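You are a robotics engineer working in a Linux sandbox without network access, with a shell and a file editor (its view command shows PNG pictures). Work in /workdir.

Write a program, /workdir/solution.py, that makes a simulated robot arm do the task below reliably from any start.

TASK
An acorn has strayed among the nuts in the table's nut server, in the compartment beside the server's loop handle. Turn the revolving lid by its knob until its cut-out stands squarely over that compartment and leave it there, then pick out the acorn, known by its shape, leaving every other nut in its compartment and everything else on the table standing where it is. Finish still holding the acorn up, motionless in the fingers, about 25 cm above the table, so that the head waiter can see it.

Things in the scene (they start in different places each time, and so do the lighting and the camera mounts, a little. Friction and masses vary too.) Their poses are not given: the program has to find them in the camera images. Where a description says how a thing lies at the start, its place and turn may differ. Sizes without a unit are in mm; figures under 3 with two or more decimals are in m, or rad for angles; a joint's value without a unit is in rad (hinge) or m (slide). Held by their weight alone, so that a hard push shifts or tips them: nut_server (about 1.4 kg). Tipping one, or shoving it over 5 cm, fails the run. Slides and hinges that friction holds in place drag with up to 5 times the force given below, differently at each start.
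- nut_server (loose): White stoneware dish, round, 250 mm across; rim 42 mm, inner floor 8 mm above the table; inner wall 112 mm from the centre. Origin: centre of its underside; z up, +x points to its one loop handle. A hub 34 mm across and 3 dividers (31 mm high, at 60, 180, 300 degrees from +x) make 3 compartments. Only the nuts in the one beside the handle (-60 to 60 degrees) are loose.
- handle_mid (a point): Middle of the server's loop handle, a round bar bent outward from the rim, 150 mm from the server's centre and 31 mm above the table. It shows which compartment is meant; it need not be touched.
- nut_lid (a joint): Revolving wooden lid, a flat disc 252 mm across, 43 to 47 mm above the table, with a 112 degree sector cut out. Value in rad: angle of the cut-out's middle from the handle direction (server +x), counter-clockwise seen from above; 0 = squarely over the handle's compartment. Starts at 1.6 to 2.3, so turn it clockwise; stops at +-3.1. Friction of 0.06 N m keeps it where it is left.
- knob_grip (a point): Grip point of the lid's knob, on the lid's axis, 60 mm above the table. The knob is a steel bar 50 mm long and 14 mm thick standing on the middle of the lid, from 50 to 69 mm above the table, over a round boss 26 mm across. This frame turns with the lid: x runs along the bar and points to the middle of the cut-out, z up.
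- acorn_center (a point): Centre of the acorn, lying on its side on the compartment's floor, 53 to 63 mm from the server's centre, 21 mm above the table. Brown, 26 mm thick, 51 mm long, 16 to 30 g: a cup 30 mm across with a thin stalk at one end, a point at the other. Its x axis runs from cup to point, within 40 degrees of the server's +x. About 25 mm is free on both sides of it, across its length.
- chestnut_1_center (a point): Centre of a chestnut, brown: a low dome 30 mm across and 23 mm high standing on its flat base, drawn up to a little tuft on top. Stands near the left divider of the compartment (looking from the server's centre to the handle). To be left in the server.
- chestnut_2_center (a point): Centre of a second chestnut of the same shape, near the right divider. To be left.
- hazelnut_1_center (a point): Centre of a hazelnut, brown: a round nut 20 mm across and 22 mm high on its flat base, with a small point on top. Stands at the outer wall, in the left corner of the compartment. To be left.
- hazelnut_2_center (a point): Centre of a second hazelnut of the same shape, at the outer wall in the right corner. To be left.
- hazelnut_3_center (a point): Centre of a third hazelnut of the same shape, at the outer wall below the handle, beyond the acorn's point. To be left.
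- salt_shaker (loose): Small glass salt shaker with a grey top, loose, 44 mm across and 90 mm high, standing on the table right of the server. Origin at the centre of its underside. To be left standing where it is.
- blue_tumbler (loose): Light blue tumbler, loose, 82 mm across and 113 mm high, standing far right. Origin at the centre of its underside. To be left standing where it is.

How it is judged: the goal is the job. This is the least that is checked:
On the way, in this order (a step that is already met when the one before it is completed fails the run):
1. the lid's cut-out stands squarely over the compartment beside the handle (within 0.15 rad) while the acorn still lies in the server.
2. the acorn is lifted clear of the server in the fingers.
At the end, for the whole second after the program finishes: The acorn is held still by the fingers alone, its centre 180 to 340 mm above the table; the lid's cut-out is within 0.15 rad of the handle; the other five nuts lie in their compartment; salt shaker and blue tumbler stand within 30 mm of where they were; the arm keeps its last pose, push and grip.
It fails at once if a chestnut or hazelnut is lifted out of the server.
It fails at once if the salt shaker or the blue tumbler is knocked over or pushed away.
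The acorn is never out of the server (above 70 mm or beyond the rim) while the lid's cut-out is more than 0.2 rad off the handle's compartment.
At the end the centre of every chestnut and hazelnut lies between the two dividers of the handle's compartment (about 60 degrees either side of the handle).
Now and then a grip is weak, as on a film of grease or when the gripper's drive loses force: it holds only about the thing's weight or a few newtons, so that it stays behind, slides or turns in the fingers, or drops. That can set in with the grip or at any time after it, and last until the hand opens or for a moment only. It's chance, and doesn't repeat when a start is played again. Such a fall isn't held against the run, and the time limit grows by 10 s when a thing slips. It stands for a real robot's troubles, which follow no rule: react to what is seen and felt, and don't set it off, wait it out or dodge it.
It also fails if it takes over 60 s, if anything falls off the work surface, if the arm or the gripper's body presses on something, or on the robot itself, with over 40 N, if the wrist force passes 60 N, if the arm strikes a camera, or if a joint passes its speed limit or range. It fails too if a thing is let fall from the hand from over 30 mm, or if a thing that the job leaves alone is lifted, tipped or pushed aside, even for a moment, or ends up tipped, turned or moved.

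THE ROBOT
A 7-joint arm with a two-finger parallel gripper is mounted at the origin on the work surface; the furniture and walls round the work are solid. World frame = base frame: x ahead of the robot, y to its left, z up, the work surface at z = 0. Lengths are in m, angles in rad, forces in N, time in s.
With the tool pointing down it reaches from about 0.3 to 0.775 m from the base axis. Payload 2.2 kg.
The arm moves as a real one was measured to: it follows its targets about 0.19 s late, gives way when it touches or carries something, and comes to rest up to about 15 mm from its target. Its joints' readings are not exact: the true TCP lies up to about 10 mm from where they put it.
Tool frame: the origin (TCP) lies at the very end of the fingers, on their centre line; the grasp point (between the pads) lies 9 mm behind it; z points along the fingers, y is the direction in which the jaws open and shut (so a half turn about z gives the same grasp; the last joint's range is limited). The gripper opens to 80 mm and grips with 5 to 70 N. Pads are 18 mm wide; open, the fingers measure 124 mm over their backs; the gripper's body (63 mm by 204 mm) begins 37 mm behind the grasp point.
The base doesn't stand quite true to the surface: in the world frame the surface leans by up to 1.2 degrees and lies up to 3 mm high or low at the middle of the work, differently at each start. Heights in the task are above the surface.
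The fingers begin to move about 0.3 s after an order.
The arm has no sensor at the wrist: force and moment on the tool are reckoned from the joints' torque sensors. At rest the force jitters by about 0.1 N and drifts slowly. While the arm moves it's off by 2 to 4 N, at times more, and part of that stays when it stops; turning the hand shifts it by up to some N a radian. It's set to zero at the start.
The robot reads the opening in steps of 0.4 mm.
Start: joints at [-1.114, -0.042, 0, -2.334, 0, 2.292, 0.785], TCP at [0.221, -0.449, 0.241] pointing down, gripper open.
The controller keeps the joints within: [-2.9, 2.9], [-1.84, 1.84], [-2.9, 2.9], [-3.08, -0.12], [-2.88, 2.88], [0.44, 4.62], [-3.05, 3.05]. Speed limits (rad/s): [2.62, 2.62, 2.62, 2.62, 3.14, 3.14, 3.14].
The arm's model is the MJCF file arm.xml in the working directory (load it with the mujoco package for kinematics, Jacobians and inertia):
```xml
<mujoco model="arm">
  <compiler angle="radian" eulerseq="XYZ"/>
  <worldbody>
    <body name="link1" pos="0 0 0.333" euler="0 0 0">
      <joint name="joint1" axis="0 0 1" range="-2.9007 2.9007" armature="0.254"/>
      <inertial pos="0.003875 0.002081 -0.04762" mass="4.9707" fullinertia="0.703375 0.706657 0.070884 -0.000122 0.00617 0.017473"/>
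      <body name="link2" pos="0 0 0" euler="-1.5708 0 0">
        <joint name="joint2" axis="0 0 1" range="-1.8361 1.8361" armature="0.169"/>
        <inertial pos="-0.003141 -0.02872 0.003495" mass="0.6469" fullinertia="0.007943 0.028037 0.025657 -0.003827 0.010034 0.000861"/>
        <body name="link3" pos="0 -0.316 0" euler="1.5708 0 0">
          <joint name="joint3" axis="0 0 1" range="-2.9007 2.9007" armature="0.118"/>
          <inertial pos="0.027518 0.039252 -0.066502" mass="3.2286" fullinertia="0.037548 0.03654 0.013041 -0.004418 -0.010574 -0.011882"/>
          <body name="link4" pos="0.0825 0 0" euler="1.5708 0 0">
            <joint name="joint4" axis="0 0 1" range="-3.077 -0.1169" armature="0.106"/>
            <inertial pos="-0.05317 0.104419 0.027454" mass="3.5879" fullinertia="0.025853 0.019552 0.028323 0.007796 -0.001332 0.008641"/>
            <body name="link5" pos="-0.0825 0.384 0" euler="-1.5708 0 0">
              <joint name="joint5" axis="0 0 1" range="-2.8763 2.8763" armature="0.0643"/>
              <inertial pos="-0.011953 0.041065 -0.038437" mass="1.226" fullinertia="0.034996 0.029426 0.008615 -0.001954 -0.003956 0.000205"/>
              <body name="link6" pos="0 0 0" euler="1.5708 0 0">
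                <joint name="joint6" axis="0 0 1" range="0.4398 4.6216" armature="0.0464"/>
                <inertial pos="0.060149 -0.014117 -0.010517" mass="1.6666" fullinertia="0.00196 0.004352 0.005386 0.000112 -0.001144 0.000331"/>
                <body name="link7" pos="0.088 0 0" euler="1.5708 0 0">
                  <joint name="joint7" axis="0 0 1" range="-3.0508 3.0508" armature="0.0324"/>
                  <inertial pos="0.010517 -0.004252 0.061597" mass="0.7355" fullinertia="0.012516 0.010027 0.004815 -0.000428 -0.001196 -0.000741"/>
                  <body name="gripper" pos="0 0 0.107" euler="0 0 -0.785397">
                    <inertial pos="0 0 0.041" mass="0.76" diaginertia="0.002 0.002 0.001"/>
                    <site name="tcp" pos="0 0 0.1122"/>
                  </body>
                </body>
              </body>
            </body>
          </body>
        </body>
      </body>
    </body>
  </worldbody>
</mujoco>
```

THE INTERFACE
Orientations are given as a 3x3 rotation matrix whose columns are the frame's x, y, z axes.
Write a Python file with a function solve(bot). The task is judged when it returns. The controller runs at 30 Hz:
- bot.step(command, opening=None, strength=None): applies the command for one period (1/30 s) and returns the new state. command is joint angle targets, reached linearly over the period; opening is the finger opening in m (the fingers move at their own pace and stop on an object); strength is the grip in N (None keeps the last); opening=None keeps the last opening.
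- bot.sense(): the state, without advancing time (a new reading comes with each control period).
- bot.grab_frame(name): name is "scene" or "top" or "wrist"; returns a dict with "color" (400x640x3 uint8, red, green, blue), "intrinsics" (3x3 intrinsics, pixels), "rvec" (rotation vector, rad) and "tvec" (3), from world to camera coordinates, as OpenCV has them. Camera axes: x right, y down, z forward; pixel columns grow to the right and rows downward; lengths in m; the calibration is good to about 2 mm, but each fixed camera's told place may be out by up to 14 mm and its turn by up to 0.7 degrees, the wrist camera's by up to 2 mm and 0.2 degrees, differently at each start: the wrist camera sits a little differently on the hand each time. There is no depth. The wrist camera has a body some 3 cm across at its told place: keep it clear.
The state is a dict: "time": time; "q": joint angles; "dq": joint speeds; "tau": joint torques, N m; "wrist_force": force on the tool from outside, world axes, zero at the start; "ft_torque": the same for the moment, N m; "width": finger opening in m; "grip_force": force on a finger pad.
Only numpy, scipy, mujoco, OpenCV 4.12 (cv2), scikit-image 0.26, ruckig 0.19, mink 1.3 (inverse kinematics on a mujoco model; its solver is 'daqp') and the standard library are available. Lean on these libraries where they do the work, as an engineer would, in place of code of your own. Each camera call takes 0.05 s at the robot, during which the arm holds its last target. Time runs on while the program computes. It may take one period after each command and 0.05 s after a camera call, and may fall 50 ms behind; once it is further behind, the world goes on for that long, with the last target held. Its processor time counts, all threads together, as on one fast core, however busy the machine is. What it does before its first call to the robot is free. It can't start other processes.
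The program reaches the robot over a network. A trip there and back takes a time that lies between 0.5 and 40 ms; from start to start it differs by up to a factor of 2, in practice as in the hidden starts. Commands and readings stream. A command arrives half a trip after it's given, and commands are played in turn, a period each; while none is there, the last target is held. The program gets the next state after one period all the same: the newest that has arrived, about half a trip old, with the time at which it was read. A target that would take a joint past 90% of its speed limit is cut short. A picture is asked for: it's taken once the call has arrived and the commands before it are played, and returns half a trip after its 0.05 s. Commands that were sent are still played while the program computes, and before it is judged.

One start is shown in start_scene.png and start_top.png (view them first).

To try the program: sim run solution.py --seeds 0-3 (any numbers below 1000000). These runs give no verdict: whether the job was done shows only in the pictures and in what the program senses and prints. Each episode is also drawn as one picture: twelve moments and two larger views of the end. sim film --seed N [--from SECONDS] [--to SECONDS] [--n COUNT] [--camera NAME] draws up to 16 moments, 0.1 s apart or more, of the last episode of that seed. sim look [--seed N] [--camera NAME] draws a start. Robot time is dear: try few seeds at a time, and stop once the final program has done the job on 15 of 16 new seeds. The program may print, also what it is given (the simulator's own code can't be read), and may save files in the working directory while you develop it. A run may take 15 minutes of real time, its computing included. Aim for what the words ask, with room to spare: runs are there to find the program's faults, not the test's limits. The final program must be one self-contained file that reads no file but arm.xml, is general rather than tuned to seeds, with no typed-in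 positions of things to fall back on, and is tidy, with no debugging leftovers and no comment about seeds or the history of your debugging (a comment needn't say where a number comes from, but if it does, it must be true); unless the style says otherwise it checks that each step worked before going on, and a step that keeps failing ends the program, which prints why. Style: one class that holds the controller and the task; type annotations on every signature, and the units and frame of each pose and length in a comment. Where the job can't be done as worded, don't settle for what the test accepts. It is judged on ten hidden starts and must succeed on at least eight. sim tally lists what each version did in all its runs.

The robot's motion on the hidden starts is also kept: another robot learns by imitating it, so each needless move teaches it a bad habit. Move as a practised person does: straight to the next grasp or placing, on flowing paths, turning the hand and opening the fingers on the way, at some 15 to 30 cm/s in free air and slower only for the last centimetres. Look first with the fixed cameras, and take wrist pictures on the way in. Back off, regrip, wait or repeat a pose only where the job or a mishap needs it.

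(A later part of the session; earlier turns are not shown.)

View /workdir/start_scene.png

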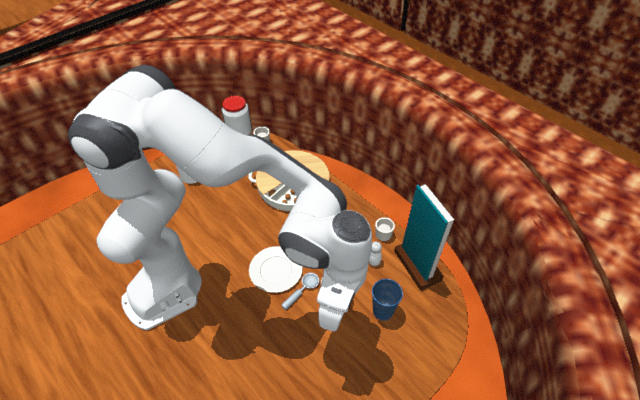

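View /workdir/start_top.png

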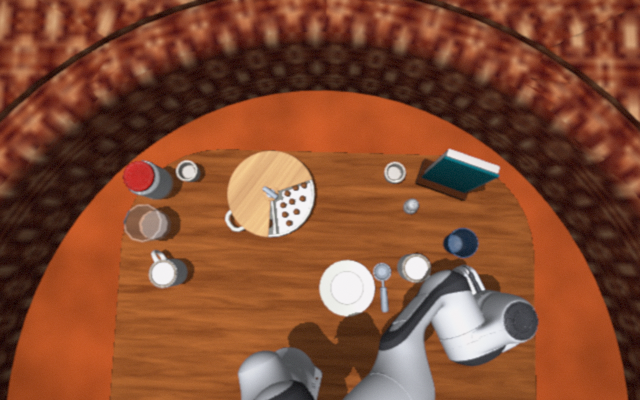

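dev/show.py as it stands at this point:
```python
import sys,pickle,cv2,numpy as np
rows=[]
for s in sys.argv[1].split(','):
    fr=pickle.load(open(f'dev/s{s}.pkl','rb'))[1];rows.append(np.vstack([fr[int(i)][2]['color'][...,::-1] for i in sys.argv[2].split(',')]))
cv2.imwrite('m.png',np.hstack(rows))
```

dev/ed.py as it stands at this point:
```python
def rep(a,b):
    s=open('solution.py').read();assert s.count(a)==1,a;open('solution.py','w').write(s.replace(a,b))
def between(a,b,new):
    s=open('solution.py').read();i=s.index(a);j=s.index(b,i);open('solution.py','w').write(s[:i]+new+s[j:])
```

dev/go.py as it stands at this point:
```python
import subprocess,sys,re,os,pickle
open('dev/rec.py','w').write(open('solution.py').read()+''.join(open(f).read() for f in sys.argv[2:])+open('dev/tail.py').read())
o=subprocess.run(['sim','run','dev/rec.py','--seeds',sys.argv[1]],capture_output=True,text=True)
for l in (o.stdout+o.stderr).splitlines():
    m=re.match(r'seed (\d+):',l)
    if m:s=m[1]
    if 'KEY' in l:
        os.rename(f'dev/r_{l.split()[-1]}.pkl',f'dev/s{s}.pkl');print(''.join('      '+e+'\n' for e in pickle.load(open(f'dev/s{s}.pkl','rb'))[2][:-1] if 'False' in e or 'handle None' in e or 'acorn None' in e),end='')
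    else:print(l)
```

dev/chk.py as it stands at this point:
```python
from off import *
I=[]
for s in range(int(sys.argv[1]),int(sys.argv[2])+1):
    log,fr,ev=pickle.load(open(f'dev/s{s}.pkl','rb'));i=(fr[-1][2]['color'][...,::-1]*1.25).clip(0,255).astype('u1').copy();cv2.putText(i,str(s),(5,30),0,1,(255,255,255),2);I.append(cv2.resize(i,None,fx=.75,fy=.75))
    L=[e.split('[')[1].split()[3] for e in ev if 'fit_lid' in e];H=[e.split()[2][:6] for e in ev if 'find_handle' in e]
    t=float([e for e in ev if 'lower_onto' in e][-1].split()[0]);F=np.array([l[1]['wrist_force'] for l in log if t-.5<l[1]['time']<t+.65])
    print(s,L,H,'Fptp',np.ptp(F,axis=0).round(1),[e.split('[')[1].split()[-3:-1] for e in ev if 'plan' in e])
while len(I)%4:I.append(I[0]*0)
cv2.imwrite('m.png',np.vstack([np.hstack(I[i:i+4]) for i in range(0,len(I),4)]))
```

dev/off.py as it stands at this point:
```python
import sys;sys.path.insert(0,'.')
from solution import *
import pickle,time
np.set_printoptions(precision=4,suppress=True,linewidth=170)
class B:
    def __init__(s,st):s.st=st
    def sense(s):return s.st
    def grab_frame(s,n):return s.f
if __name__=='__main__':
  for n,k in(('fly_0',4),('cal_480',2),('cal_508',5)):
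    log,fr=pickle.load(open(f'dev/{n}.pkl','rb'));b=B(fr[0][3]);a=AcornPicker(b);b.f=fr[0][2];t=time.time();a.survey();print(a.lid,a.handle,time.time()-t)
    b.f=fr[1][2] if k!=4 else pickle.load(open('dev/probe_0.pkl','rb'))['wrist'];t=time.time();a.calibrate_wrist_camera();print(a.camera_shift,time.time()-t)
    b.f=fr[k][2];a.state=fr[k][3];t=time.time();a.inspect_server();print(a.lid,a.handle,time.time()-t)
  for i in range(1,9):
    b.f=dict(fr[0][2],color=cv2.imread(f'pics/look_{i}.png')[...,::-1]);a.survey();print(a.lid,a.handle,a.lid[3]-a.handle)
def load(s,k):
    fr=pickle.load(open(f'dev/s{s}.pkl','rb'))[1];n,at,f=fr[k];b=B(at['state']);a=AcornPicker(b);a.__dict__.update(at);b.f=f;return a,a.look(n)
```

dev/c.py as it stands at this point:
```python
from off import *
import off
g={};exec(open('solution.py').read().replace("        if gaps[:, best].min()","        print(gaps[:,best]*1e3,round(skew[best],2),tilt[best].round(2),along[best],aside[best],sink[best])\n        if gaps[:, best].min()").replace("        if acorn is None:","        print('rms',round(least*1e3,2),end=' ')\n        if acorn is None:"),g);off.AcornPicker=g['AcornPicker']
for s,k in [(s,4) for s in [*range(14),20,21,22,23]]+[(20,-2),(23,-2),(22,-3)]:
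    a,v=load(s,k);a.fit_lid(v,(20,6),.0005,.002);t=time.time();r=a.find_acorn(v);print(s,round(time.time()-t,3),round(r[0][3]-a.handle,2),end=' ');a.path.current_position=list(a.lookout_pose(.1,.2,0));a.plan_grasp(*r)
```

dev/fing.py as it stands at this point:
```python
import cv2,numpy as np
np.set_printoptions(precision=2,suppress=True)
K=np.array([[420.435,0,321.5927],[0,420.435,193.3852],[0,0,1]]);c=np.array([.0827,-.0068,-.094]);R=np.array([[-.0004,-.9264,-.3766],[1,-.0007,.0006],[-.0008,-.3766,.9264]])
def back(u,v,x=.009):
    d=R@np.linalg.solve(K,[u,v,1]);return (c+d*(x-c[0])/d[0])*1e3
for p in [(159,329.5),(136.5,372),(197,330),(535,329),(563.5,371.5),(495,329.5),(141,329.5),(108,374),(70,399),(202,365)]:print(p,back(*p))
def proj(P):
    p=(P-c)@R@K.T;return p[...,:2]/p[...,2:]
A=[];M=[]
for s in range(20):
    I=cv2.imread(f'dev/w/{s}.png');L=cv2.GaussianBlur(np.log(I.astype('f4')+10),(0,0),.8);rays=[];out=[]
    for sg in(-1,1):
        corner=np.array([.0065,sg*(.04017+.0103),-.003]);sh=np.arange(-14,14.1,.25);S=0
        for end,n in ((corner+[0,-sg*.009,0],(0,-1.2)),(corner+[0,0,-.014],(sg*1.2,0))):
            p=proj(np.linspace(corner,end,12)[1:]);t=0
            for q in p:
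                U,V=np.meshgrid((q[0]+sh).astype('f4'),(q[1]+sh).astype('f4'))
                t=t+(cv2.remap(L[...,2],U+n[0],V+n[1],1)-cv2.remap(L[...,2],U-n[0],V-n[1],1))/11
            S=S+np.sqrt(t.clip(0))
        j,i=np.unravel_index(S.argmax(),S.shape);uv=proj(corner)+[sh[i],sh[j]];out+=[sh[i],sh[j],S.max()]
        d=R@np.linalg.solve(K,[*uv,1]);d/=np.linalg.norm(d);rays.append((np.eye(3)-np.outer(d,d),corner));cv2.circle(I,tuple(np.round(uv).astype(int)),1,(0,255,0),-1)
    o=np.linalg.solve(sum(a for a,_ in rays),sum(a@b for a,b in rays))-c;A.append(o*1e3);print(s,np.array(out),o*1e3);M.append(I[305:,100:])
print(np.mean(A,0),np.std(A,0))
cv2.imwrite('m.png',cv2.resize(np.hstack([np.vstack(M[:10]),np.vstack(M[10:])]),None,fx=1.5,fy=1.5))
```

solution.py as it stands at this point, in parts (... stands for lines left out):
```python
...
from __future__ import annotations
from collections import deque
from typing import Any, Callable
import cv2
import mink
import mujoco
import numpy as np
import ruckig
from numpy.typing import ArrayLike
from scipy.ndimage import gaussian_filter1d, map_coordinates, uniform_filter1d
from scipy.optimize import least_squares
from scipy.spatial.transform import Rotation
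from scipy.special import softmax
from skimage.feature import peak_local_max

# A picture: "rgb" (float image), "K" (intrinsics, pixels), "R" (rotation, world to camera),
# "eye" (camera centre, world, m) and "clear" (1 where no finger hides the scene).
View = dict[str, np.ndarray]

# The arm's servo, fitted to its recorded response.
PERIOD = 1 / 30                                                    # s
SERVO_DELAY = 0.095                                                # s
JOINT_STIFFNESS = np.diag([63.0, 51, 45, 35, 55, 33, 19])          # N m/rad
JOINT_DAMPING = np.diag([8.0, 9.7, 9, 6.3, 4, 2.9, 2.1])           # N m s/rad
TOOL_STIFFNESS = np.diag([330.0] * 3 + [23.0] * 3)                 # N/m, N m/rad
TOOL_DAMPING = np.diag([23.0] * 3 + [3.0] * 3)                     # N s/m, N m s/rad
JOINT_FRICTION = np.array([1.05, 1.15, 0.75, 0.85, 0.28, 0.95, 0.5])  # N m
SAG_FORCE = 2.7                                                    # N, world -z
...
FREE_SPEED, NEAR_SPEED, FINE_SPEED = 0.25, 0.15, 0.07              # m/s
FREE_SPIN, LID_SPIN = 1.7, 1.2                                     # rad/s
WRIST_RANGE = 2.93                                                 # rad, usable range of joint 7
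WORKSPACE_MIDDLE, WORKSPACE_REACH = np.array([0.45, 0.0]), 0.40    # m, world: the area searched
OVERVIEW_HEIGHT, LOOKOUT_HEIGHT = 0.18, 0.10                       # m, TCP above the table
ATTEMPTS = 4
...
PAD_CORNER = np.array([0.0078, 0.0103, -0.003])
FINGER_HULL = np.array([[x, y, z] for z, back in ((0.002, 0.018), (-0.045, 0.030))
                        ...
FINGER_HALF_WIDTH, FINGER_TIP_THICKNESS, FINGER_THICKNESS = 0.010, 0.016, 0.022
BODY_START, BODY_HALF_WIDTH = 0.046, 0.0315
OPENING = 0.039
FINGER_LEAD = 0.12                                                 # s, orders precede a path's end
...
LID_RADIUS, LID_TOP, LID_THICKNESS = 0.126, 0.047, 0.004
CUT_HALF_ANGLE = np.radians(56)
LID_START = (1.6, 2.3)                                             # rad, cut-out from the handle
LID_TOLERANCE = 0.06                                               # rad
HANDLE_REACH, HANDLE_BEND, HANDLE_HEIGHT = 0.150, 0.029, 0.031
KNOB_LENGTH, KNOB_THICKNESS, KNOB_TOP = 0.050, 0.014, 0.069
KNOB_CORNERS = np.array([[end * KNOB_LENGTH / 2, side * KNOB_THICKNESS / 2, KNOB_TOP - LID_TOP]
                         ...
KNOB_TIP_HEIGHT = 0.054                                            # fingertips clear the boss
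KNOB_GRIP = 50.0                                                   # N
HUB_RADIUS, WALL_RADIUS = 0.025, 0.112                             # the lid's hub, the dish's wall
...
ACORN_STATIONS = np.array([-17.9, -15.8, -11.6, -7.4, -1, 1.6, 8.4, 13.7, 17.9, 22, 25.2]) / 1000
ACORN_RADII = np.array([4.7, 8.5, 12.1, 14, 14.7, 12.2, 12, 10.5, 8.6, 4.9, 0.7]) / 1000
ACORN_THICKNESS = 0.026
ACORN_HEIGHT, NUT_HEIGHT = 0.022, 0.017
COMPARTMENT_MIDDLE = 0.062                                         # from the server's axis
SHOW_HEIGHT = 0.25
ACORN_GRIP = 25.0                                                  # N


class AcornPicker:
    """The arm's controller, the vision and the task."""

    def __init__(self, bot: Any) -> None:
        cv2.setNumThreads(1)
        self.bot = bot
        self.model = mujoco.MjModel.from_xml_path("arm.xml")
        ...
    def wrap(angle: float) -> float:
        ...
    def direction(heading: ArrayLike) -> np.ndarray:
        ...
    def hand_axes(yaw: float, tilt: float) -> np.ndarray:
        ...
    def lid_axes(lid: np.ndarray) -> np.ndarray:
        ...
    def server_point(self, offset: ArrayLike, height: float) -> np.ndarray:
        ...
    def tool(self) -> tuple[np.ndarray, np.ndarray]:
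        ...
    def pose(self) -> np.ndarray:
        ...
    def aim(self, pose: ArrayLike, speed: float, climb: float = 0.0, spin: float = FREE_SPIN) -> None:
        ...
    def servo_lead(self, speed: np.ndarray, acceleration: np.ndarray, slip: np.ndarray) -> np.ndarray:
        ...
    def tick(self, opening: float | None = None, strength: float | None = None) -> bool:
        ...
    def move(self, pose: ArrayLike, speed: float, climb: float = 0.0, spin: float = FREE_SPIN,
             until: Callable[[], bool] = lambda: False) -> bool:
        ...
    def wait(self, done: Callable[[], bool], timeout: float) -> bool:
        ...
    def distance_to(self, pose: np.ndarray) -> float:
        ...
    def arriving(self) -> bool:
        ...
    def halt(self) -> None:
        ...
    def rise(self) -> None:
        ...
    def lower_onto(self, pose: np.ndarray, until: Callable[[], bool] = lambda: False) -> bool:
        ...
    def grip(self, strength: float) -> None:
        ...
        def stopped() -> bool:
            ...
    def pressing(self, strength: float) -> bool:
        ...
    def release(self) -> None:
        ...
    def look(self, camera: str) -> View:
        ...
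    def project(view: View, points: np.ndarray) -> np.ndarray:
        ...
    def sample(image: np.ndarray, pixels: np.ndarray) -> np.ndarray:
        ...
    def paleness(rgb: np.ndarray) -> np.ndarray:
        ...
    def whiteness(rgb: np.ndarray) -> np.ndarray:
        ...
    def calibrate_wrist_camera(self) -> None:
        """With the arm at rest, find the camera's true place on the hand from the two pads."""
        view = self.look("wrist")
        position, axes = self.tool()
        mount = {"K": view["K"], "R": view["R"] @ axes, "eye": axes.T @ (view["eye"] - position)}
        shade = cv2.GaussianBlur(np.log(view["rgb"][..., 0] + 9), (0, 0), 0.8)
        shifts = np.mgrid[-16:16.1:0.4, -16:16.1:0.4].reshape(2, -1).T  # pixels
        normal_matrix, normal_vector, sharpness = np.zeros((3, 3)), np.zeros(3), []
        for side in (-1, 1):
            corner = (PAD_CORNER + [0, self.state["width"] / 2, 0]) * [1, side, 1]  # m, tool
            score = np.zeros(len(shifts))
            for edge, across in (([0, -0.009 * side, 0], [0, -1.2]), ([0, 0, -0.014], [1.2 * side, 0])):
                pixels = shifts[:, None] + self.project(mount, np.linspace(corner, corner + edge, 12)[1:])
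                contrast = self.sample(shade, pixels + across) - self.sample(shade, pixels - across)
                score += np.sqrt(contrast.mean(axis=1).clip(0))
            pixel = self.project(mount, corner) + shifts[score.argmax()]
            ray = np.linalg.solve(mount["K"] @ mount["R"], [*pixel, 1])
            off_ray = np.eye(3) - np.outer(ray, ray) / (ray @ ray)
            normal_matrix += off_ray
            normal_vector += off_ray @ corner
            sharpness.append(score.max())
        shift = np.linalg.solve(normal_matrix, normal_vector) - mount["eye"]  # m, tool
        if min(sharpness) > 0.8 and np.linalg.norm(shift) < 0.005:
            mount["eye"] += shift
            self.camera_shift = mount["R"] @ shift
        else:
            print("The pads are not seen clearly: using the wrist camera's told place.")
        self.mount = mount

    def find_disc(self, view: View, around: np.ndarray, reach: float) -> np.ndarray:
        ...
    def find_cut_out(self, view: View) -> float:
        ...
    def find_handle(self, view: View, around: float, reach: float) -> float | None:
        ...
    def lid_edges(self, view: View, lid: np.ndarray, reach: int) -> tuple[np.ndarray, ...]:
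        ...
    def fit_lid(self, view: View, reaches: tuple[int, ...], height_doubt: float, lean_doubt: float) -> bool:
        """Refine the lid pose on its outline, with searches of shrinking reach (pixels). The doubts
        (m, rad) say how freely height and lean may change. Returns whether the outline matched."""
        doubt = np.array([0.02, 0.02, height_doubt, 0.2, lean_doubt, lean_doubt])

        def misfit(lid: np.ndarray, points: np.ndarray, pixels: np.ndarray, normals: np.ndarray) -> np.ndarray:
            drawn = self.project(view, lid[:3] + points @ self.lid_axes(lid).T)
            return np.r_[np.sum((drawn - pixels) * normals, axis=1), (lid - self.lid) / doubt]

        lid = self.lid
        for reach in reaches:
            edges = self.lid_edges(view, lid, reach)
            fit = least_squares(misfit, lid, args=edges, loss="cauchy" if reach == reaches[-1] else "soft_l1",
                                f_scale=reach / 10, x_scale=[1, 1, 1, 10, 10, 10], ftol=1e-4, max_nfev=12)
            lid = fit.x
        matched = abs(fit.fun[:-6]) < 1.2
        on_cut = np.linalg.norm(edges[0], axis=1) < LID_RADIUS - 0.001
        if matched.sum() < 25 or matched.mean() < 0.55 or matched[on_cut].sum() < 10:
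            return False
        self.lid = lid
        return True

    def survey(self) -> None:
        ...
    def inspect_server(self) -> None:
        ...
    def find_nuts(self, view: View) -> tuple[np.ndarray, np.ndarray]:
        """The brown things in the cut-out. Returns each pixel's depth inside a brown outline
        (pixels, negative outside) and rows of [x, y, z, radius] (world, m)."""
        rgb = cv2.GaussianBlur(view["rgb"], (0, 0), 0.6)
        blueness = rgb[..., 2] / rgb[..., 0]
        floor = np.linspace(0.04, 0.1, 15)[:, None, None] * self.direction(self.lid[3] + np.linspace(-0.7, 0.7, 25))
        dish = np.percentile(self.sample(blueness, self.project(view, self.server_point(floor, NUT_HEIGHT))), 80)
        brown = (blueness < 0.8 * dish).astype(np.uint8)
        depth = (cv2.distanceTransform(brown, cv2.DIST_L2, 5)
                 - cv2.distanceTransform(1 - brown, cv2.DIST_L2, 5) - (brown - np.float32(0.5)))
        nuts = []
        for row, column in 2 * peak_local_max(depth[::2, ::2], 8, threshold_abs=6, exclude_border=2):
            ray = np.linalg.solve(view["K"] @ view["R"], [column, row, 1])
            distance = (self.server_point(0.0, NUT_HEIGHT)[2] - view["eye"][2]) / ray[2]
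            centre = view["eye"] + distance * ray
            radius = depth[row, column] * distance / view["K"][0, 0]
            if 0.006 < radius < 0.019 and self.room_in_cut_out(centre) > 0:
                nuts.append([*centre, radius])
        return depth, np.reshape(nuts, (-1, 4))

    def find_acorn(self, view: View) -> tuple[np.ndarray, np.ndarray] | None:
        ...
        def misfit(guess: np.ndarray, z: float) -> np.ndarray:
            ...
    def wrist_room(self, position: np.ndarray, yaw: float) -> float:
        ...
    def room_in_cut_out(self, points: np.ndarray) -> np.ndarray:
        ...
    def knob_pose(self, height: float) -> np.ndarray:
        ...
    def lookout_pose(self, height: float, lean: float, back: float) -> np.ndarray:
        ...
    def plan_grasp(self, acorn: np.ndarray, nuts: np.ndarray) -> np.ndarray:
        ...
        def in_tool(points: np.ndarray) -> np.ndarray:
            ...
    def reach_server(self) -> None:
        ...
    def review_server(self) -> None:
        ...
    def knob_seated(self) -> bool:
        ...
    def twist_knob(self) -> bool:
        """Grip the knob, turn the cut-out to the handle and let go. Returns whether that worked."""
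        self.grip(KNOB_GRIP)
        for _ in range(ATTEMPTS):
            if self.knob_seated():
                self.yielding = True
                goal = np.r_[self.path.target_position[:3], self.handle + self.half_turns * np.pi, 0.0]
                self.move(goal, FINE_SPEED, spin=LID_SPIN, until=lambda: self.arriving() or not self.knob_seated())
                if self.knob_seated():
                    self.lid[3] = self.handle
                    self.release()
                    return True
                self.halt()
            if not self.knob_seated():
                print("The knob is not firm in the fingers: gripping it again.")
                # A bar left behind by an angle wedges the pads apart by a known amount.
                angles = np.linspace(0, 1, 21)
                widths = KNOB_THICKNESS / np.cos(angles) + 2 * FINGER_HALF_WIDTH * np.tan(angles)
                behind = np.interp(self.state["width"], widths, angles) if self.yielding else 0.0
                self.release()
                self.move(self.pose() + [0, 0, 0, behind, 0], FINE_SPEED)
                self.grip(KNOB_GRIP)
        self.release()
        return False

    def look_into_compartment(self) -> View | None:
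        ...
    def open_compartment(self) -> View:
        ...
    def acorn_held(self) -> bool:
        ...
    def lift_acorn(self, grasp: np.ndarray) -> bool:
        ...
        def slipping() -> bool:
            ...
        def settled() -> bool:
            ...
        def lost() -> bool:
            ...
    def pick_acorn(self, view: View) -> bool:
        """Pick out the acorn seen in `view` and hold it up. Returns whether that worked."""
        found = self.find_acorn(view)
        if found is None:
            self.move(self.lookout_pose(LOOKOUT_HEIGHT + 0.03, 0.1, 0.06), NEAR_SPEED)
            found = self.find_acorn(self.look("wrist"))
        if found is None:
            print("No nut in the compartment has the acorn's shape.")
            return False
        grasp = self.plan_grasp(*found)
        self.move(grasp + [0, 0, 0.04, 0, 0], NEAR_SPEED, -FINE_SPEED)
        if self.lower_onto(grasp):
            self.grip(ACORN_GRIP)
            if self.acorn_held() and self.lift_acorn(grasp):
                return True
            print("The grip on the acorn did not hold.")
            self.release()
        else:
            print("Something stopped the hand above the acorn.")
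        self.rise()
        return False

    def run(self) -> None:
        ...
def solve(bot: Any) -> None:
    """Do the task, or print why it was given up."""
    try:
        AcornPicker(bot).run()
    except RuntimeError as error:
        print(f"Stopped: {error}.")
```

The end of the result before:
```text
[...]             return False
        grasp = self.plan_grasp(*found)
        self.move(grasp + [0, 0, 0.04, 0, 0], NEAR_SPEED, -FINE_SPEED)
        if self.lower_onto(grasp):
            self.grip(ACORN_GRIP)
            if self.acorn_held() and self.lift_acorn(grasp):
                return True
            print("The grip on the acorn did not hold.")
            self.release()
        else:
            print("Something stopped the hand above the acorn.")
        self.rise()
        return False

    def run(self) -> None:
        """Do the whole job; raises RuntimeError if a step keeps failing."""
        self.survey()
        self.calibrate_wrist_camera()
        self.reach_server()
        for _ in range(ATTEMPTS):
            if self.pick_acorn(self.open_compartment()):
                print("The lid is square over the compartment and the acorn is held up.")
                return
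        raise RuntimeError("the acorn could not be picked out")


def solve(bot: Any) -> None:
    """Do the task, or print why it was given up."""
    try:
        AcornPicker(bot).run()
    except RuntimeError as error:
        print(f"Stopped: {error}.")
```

```bash
cd /workdir; python dev/show.py 24 4,-3,-1; cp $(sim film --seed 24 --from 13.6 --to 15.1 --n 16 --camera wrist | grep -o '/workdir.*png') m2.png
```

View /workdir/m.png

View /workdir/m2.png

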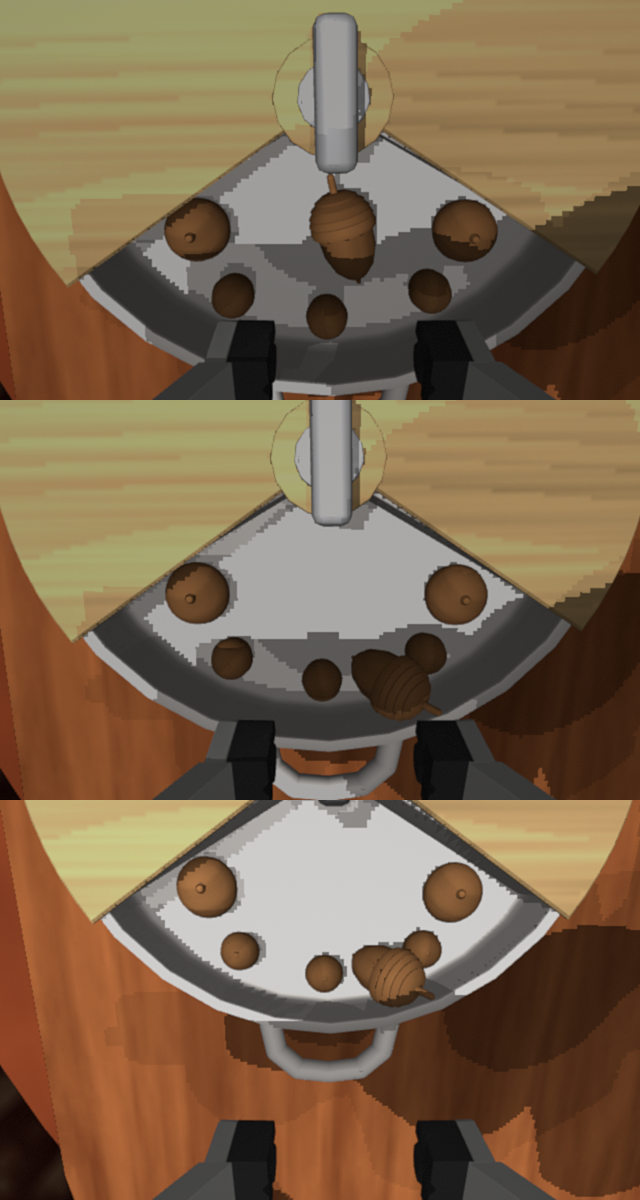

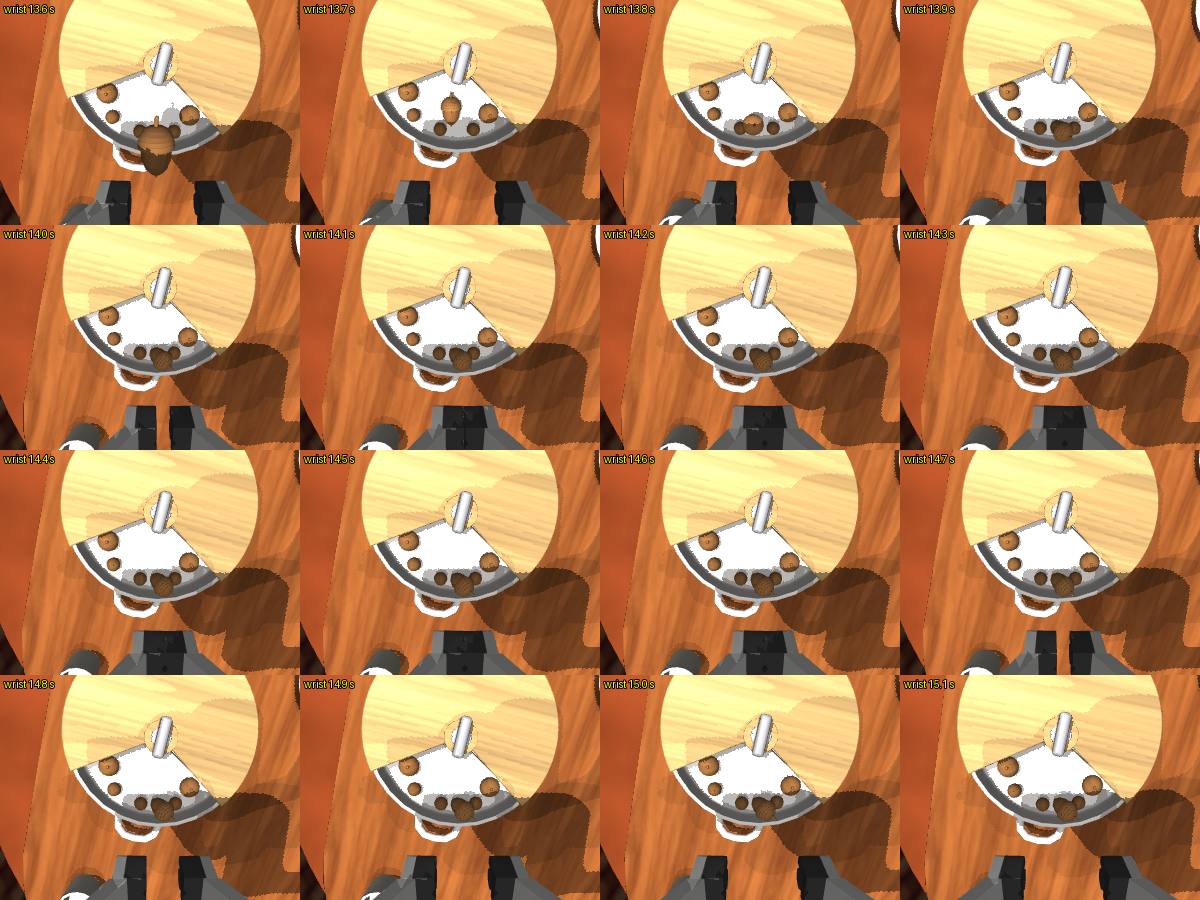

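```bash
cd /workdir; PYTHONPATH=dev python - <<'E'
from ed import *
rep('''            print("No nut in the compartment has the acorn's shape.")
            return False
''','''            raise RuntimeError("neither of two views shows an acorn lying free in the compartment")
''')
rep("spin=LID_SPIN, until=","spin=LID_SPIN,\n                          until=")
between("        floor = np.linspace(0.04, 0.1","        brown = ",'''        spokes = self.direction(self.lid[3] + np.linspace(-0.7, 0.7, 25))
        floor = self.server_point(np.linspace(0.04, 0.1, 15)[:, None, None] * spokes, NUT_HEIGHT)
        dish = np.percentile(self.sample(blueness, self.project(view, floor)), 80)
''')
rep("# The arm's servo, fitted to its recorded response.","# An approximate model of the arm's servo, for feed-forward.")
E
python dev/go.py 100-107 | grep -v "drawn\|printed\|find_handle"; sim run solution.py --seeds 108-115 | tee dev/last.txt | grep -v "drawn\|printed"
python dev/chk.py 100 107
python - <<'E'
import cv2,glob,numpy as np
I=[]
for s in range(100,116):
    i=cv2.imread(sorted(glob.glob(f'pics/film_*_{s}.png'))[-1])[675:];i=cv2.resize(i,None,fx=.53,fy=.53,interpolation=cv2.INTER_AREA);cv2.putText(i,str(s),(5,40),0,.8,(255,255,255),2);I.append(i)
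I+=[i*0]*2
cv2.imwrite('m.png',np.vstack([np.hstack(I[k:k+3]) for k in range(0,18,3)]))
E
```

View /workdir/m.png

```text
seed 100: ran (14.82 s)
  peaks (forces smoothed over 0.04 s; joint_speed as a share of its limit): {'wrist_N': 8.73, 'joint_speed': 0.41}
    The pads are not seen clearly: using the wrist camera's told place.
    The lid is square over the compartment and the acorn is held up.
    END t=12.4 z=0.246 drift=0.34 dq=0.005 w=0.0254 lid=True None turns=0 acorn [59.  5.] 0.17 nuts 5 [1.5 1.5 0.9 0.9 0.9]
seed 101: ran (13.68 s)
  peaks (forces smoothed over 0.04 s; joint_speed as a share of its limit): {'wrist_N': 6.72, 'joint_speed': 0.39}
    The lid is square over the compartment and the acorn is held up.
    END t=11.3 z=0.243 drift=0.61 dq=0.007 w=0.0254 lid=True 0.013 turns=-1 acorn [63.  1.] 0.53 nuts 5 [2.1 1.8 2.4 2.5 2.6]
seed 102: ran (15.39 s)
  peaks (forces smoothed over 0.04 s; joint_speed as a share of its limit): {'wrist_N': 6.23, 'joint_speed': 0.4}
    The lid is square over the compartment and the acorn is held up.
    END t=13.0 z=0.245 drift=0.01 dq=0.004 w=0.0254 lid=True None turns=0 acorn [57.  4.] 0.58 nuts 5 [2.1 2.5 0.8 0.6]
seed 103: ran (21.37 s)
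  peaks (forces smoothed over 0.04 s; joint_speed as a share of its limit): {'wrist_N': 4.71, 'joint_speed': 0.51}
    The grip on the acorn did not hold.
    The lid is square over the compartment and the acorn is held up.
    END t=19.0 z=0.244 drift=0.79 dq=0.011 w=0.0254 lid=True None turns=-1 acorn [53. -0.] 0.21 nuts 5 [0.8 0.6 1.2 0.8 1.3]
seed 104: ran (14.29 s)
  peaks (forces smoothed over 0.04 s; joint_speed as a share of its limit): {'wrist_N': 6.66, 'joint_speed': 0.39}
    The lid is square over the compartment and the acorn is held up.
    END t=11.9 z=0.245 drift=0.28 dq=0.005 w=0.0254 lid=True None turns=0 acorn [61.  4.] 0.15 nuts 5 [2.1 0.8 1.1 0.8 1.4]
seed 105: ran (14.59 s)
  peaks (forces smoothed over 0.04 s; joint_speed as a share of its limit): {'wrist_N': 6.46, 'joint_speed': 0.4}
    The lid is square over the compartment and the acorn is held up.
    END t=12.2 z=0.245 drift=0.08 dq=0.004 w=0.0254 lid=True None turns=0 acorn [56.  5.] 0.14 nuts 5 [1.8 0.9 1.3 0.8 2.1]
seed 106: ran (14.48 s)
  peaks (forces smoothed over 0.04 s; joint_speed as a share of its limit): {'wrist_N': 6.47, 'joint_speed': 0.39}
    The lid is square over the compartment and the acorn is held up.
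    END t=12.1 z=0.245 drift=0.44 dq=0.008 w=0.0254 lid=True None turns=-1 acorn [54.  1.] -0.25 nuts 5 [1.3 1.  1.4 1.  1.9]
seed 107: ran (13.92 s)
  peaks (forces smoothed over 0.04 s; joint_speed as a share of its limit): {'wrist_N': 5.96, 'joint_speed': 0.45}
    The lid is square over the compartment and the acorn is held up.
    END t=11.6 z=0.244 drift=0.13 dq=0.007 w=0.0254 lid=True -0.009 turns=-1 acorn [54.  2.] -0.35 nuts 5 [2.4 1.7 1.  1.  2.4]
8 run
seed 108: ran (16.28 s)
  peaks (forces smoothed over 0.04 s; joint_speed as a share of its limit): {'wrist_N': 11.75, 'joint_speed': 0.41}
    The lid is not where it should be: looking again.
    The lid is square over the compartment and the acorn is held up.
seed 109: ran (13.62 s)
  peaks (forces smoothed over 0.04 s; joint_speed as a share of its limit): {'wrist_N': 6.25, 'joint_speed': 0.4}
    The lid is square over the compartment and the acorn is held up.
seed 110: ran (13.73 s)
  peaks (forces smoothed over 0.04 s; joint_speed as a share of its limit): {'wrist_N': 6.54, 'joint_speed': 0.41}
    The lid is square over the compartment and the acorn is held up.
seed 111: ran (13.07 s)
  peaks (forces smoothed over 0.04 s; joint_speed as a share of its limit): {'wrist_N': 5.11, 'joint_speed': 0.41}
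    The lid is square over the compartment and the acorn is held up.
seed 112: ran (13.2 s)
  peaks (forces smoothed over 0.04 s; joint_speed as a share of its limit): {'wrist_N': 6.49, 'joint_speed': 0.39}
    The lid is square over the compartment and the acorn is held up.
seed 113: ran (13.2 s)
  peaks (forces smoothed over 0.04 s; joint_speed as a share of its limit): {'wrist_N': 6.49, 'joint_speed': 0.63}
    The lid is square over the compartment and the acorn is held up.
seed 114: ran (13.19 s)
  peaks (forces smoothed over 0.04 s; joint_speed as a share of its limit): {'wrist_N': 6.04, 'joint_speed': 0.42}
    The lid is square over the compartment and the acorn is held up.
seed 115: ran (12.7 s)
  peaks (forces smoothed over 0.04 s; joint_speed as a share of its limit): {'wrist_N': 6.27, 'joint_speed': 0.47}
    The lid is square over the compartment and the acorn is held up.
8 run
100 ['3.084', '3.1164', '3.1012', '0.8179', '0.8115'] ['0.8142', 'None', 'None'] Fptp [1.9 1.8 3.1] [['0.16', ']']]
101 ['3.5148', '3.5302', '3.5377', '1.7437', '1.7401'] ['1.7237', '1.7255', '1.7266'] Fptp [3.1 2.5 1.9] [['-0.24', ']']]
102 ['3.2874', '3.319', '3.3222', '1.2533', '1.2453'] ['1.2384', '1.2480', 'None'] Fptp [1.3 2.3 1.7] [['0.24', ']']]
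103 ['4.3771', '4.3654', '4.3643', '2.1779', '2.1784', '2.1759'] ['2.1639', 'None', 'None'] Fptp [1.9 2.  2.6] [['-0.24', ']'], ['-0.24', ']']]
104 ['2.8215', '2.8171', '2.8217', '0.9608', '0.9496'] ['0.9543', 'None', 'None'] Fptp [1.7 1.8 2.5] [['0.16', ']']]
105 ['3.4451', '3.4699', '3.4642', '1.6087', '1.6034'] ['1.5734', '1.6016', 'None'] Fptp [1.7 2.4 2. ] [['0.16', ']']]
106 ['3.7887', '3.7865', '3.7867', '1.5249', '1.5186'] ['1.5095', 'None', 'None'] Fptp [2.3 2.  1.8] [['-0.24', ']']]
107 ['3.9095', '3.9058', '3.9068', '1.9712', '1.9707'] ['1.9611', 'None', '1.9792'] Fptp [2.6 2.2 2.7] [['-0.24', ']']]
```

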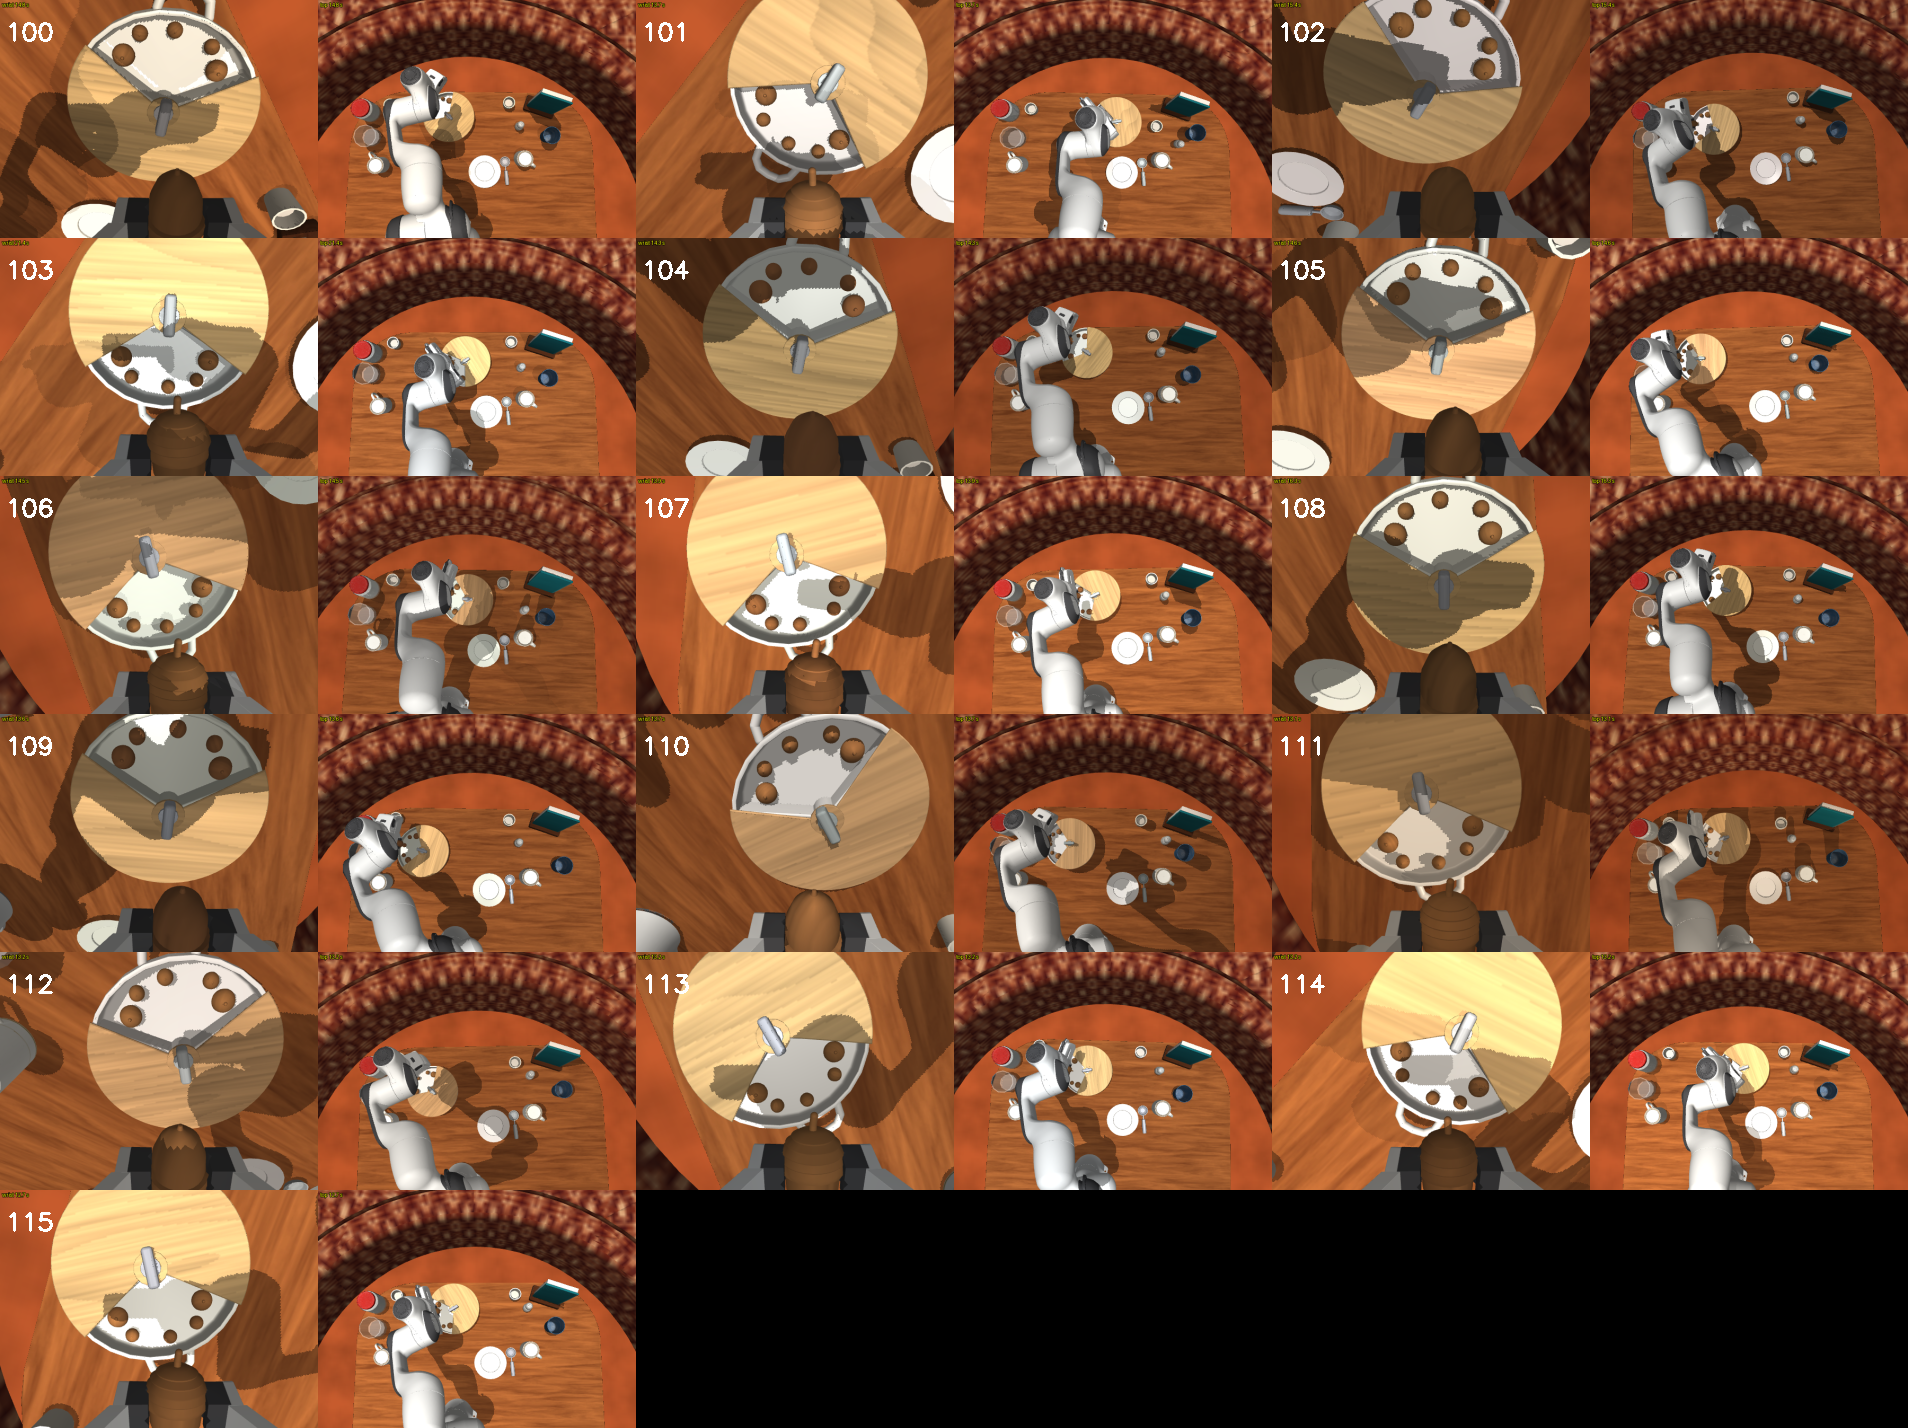

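```bash
cd /workdir; cat > dev/c.py <<'E'
from off import *
import off
g={};exec(open('solution.py').read().replace("        if min(sharpness)","        print(sharpness,shift)\n        if min(sharpness)").replace("        if matched.sum() < 25","        print('match',matched.sum(),matched.mean().round(2),matched[on_cut].sum(),(lid-self.lid)[:4]*1e3)\n        if matched.sum() < 25"),g);off.AcornPicker=g['AcornPicker']
a,v=load(100,1);a.calibrate_wrist_camera();cv2.imwrite('m2.png',v['rgb'][250:,:,::-1].clip(0,255).astype('u1'))
for s in [*range(14),*range(100,108)]:
    a,v=load(s,4);print(s,a.half_turns,end=' ');a.fit_lid(v,(20,6),.0005,.002)
for c,s,p,l in pickle.load(open('dev/s103.pkl','rb'))[0][::5]:
    if 10<s['time']<15.5:print('%.2f'%s['time'],p[2].round(3),round(s['width'],4),round(s['grip_force'],1))
E
python dev/c.py | tail -62; cp $(sim film --seed 108 --from 3.6 --to 9 --n 16 --camera wrist | grep -o '/workdir.*png') m.png
```

View /workdir/m.png

View /workdir/m2.png

```text
[np.float64(1.5743681192398071), np.float64(1.4573935270309448)] [-0.0018  0.0017  0.0045]
The pads are not seen clearly: using the wrist camera's told place.
0 0 match 63 0.95 37 [-1.9458 -0.7096  0.1497  4.7167]
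1 -1 match 46 0.92 32 [0.625  0.5121 0.249  6.4285]
2 0 match 58 0.85 32 [-0.1242 -1.6709 -0.4247  2.3396]
3 -1 match 45 0.98 36 [ 0.941  -0.2773  0.6244 14.91  ]
4 0 match 62 0.97 36 [-1.1321 -0.737   0.715   3.3428]
5 0 match 63 0.94 37 [-0.932  -0.6903  0.5568  7.7565]
6 -1 match 46 0.96 37 [ 0.871  -1.0697  0.6785  5.181 ]
7 0 match 60 0.87 36 [-1.0388 -1.7872  0.2887  8.5871]
8 -1 match 47 0.98 35 [0.4481 0.0452 1.4268 1.9472]
9 -1 match 52 1.0 38 [ 1.4404  0.6433  1.1596 13.7806]
10 0 match 66 0.94 38 [-0.7596 -0.5363  0.5496  5.7685]
11 0 match 59 0.86 34 [ 1.6627 -0.7699  1.9103 12.2497]
12 0 match 63 0.95 38 [-1.0203 -1.5202  0.2432  3.6974]
13 0 match 59 0.95 36 [-0.9326 -1.4212  0.1025  5.7747]
100 0 match 61 1.0 34 [-1.7895 -3.3653  2.7883  3.5735]
101 -1 match 45 0.94 37 [ 1.6635 -0.07    1.2412 18.1572]
102 0 match 62 0.9 34 [-0.5182 -1.5098  0.2301  5.231 ]
103 -1 match 54 1.0 41 [ 0.7964  1.1274  0.1416 14.0223]
104 0 match 68 0.93 38 [-0.1569 -1.3554  0.4432  6.4077]
105 0 match 61 0.95 37 [-0.5085 -0.3177  1.1625  7.0969]
106 -1 match 45 0.98 37 [ 1.518  -0.3787  0.683  15.4195]
107 -1 match 51 0.98 39 [ 1.4924  0.3083  0.6631 10.0236]
10.16 0.036 0.0254 24.7
10.32 0.056 0.0254 24.7
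10.49 0.082 0.0254 24.7
10.66 0.121 0.0254 24.7
10.82 0.163 0.0254 24.7
10.99 0.203 0.0254 24.7
11.16 0.232 0.0257 4.2
11.32 0.244 0.0257 4.2
11.49 0.245 0.0257 4.2
11.66 0.243 0.0257 4.2
11.82 0.228 0.0257 4.2
11.99 0.197 0.0257 4.2
12.16 0.156 0.0257 4.2
12.32 0.114 0.0257 4.2
12.49 0.078 0.0257 4.2
12.66 0.056 0.0257 4.2
12.82 0.044 0.0257 4.2
12.99 0.032 0.0257 4.2
13.16 0.021 0.0257 4.2
13.32 0.017 0.0257 4.2
13.49 0.017 0.0257 4.2
13.66 0.017 0.0257 4.2
13.82 0.017 0.0339 0.0
13.99 0.019 0.039 0.0
14.16 0.034 0.039 0.0
14.32 0.057 0.039 0.0
14.49 0.075 0.039 0.0
14.66 0.086 0.039 0.0
14.82 0.093 0.039 0.0
14.99 0.097 0.039 0.0
15.22 0.1 0.039 0.0
15.38 0.092 0.039 0.0
```

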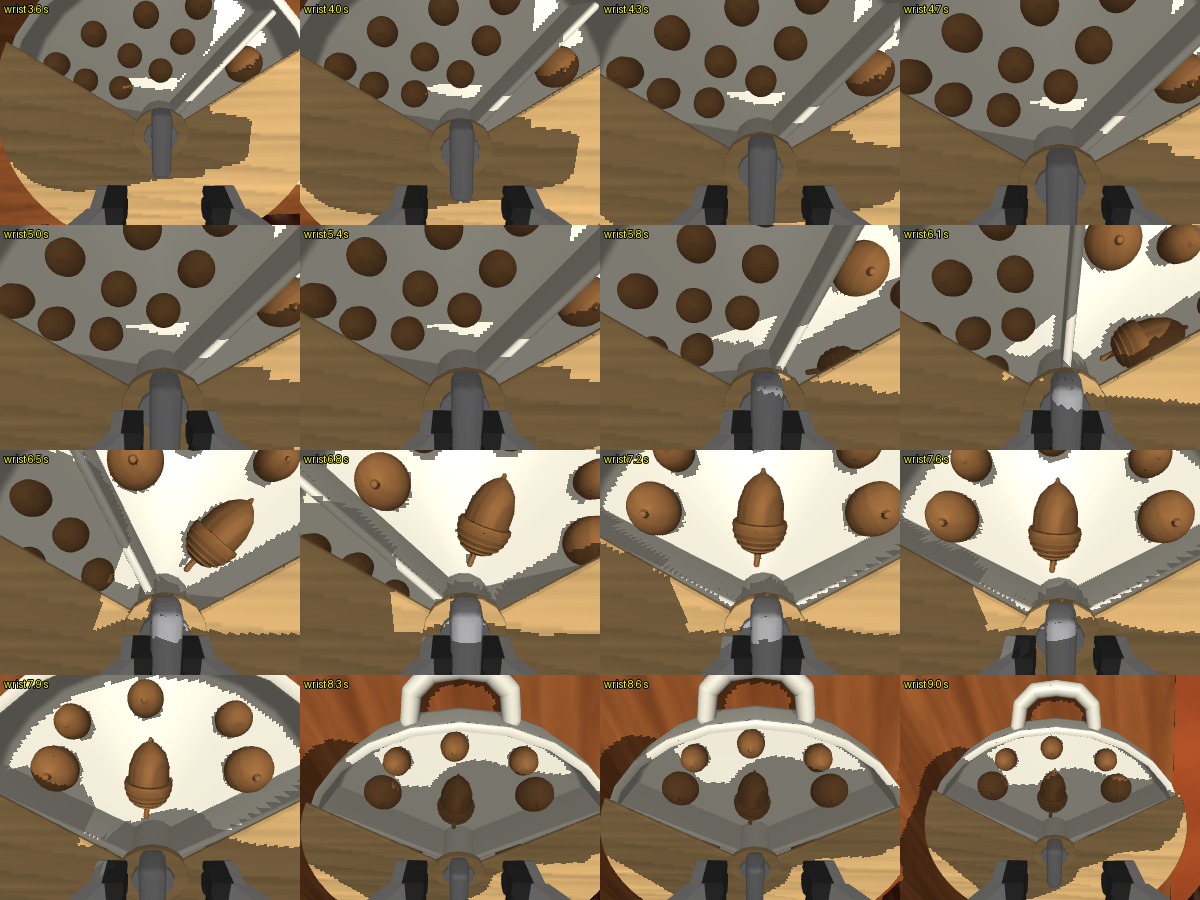

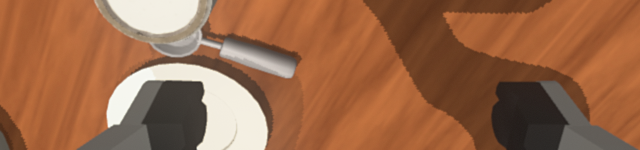

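```bash
cd /workdir; for s in $(seq 100 139); do f=$(sim look --seed $s --camera wrist | cut -d' ' -f2); cp $f dev/w/$s.png; done
cat > dev/c.py <<'E'
from off import *
import off
src=open('solution.py').read().replace("        if min(sharpness)","        return np.r_[min(sharpness),shift*1e3]\n        if min(sharpness)")
new=src.replace('''            score = np.zeros(len(shifts))
''','''            # Only the step up from the pad's own black counts, not shadow edges on paler things.
            column, row = self.project(mount, corner + [0, -0.005 * side, -0.008]).astype(int)
            capped = np.minimum(shade, np.median(shade[row - 6:row + 7, column - 6:column + 7]) + 0.6)
            score = np.zeros(len(shifts))
''').replace("self.sample(shade, pixels + across) - self.sample(shade, pixels - across)","self.sample(capped, pixels + across) - self.sample(capped, pixels - across)")
A=[]
for c in(src,new):
    g={};exec(c,g);off.AcornPicker=g['AcornPicker'];A.append(load(100,1)[0])
R=[]
for s in[*range(20),*range(100,140)]:
    o=[]
    for a in A:a.bot.f['color']=cv2.imread(f'dev/w/{s}.png')[...,::-1];o.append(a.calibrate_wrist_camera())
    R.append(o)
    if abs(o[0]-o[1])[1:].max()>.45 or s in(3,4,108):print(s,o[0].round(2),o[1].round(2))
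R=np.array(R);print(np.median(R[:,1]-R[:,0],0));print(R.min(0),R.max(0),R.mean(0));print(np.sort(np.linalg.norm((R[:,1]-R[:,1].mean(0))[:,1:],axis=1))[-8:])
E
python dev/c.py | sed -n '18,$p'
```

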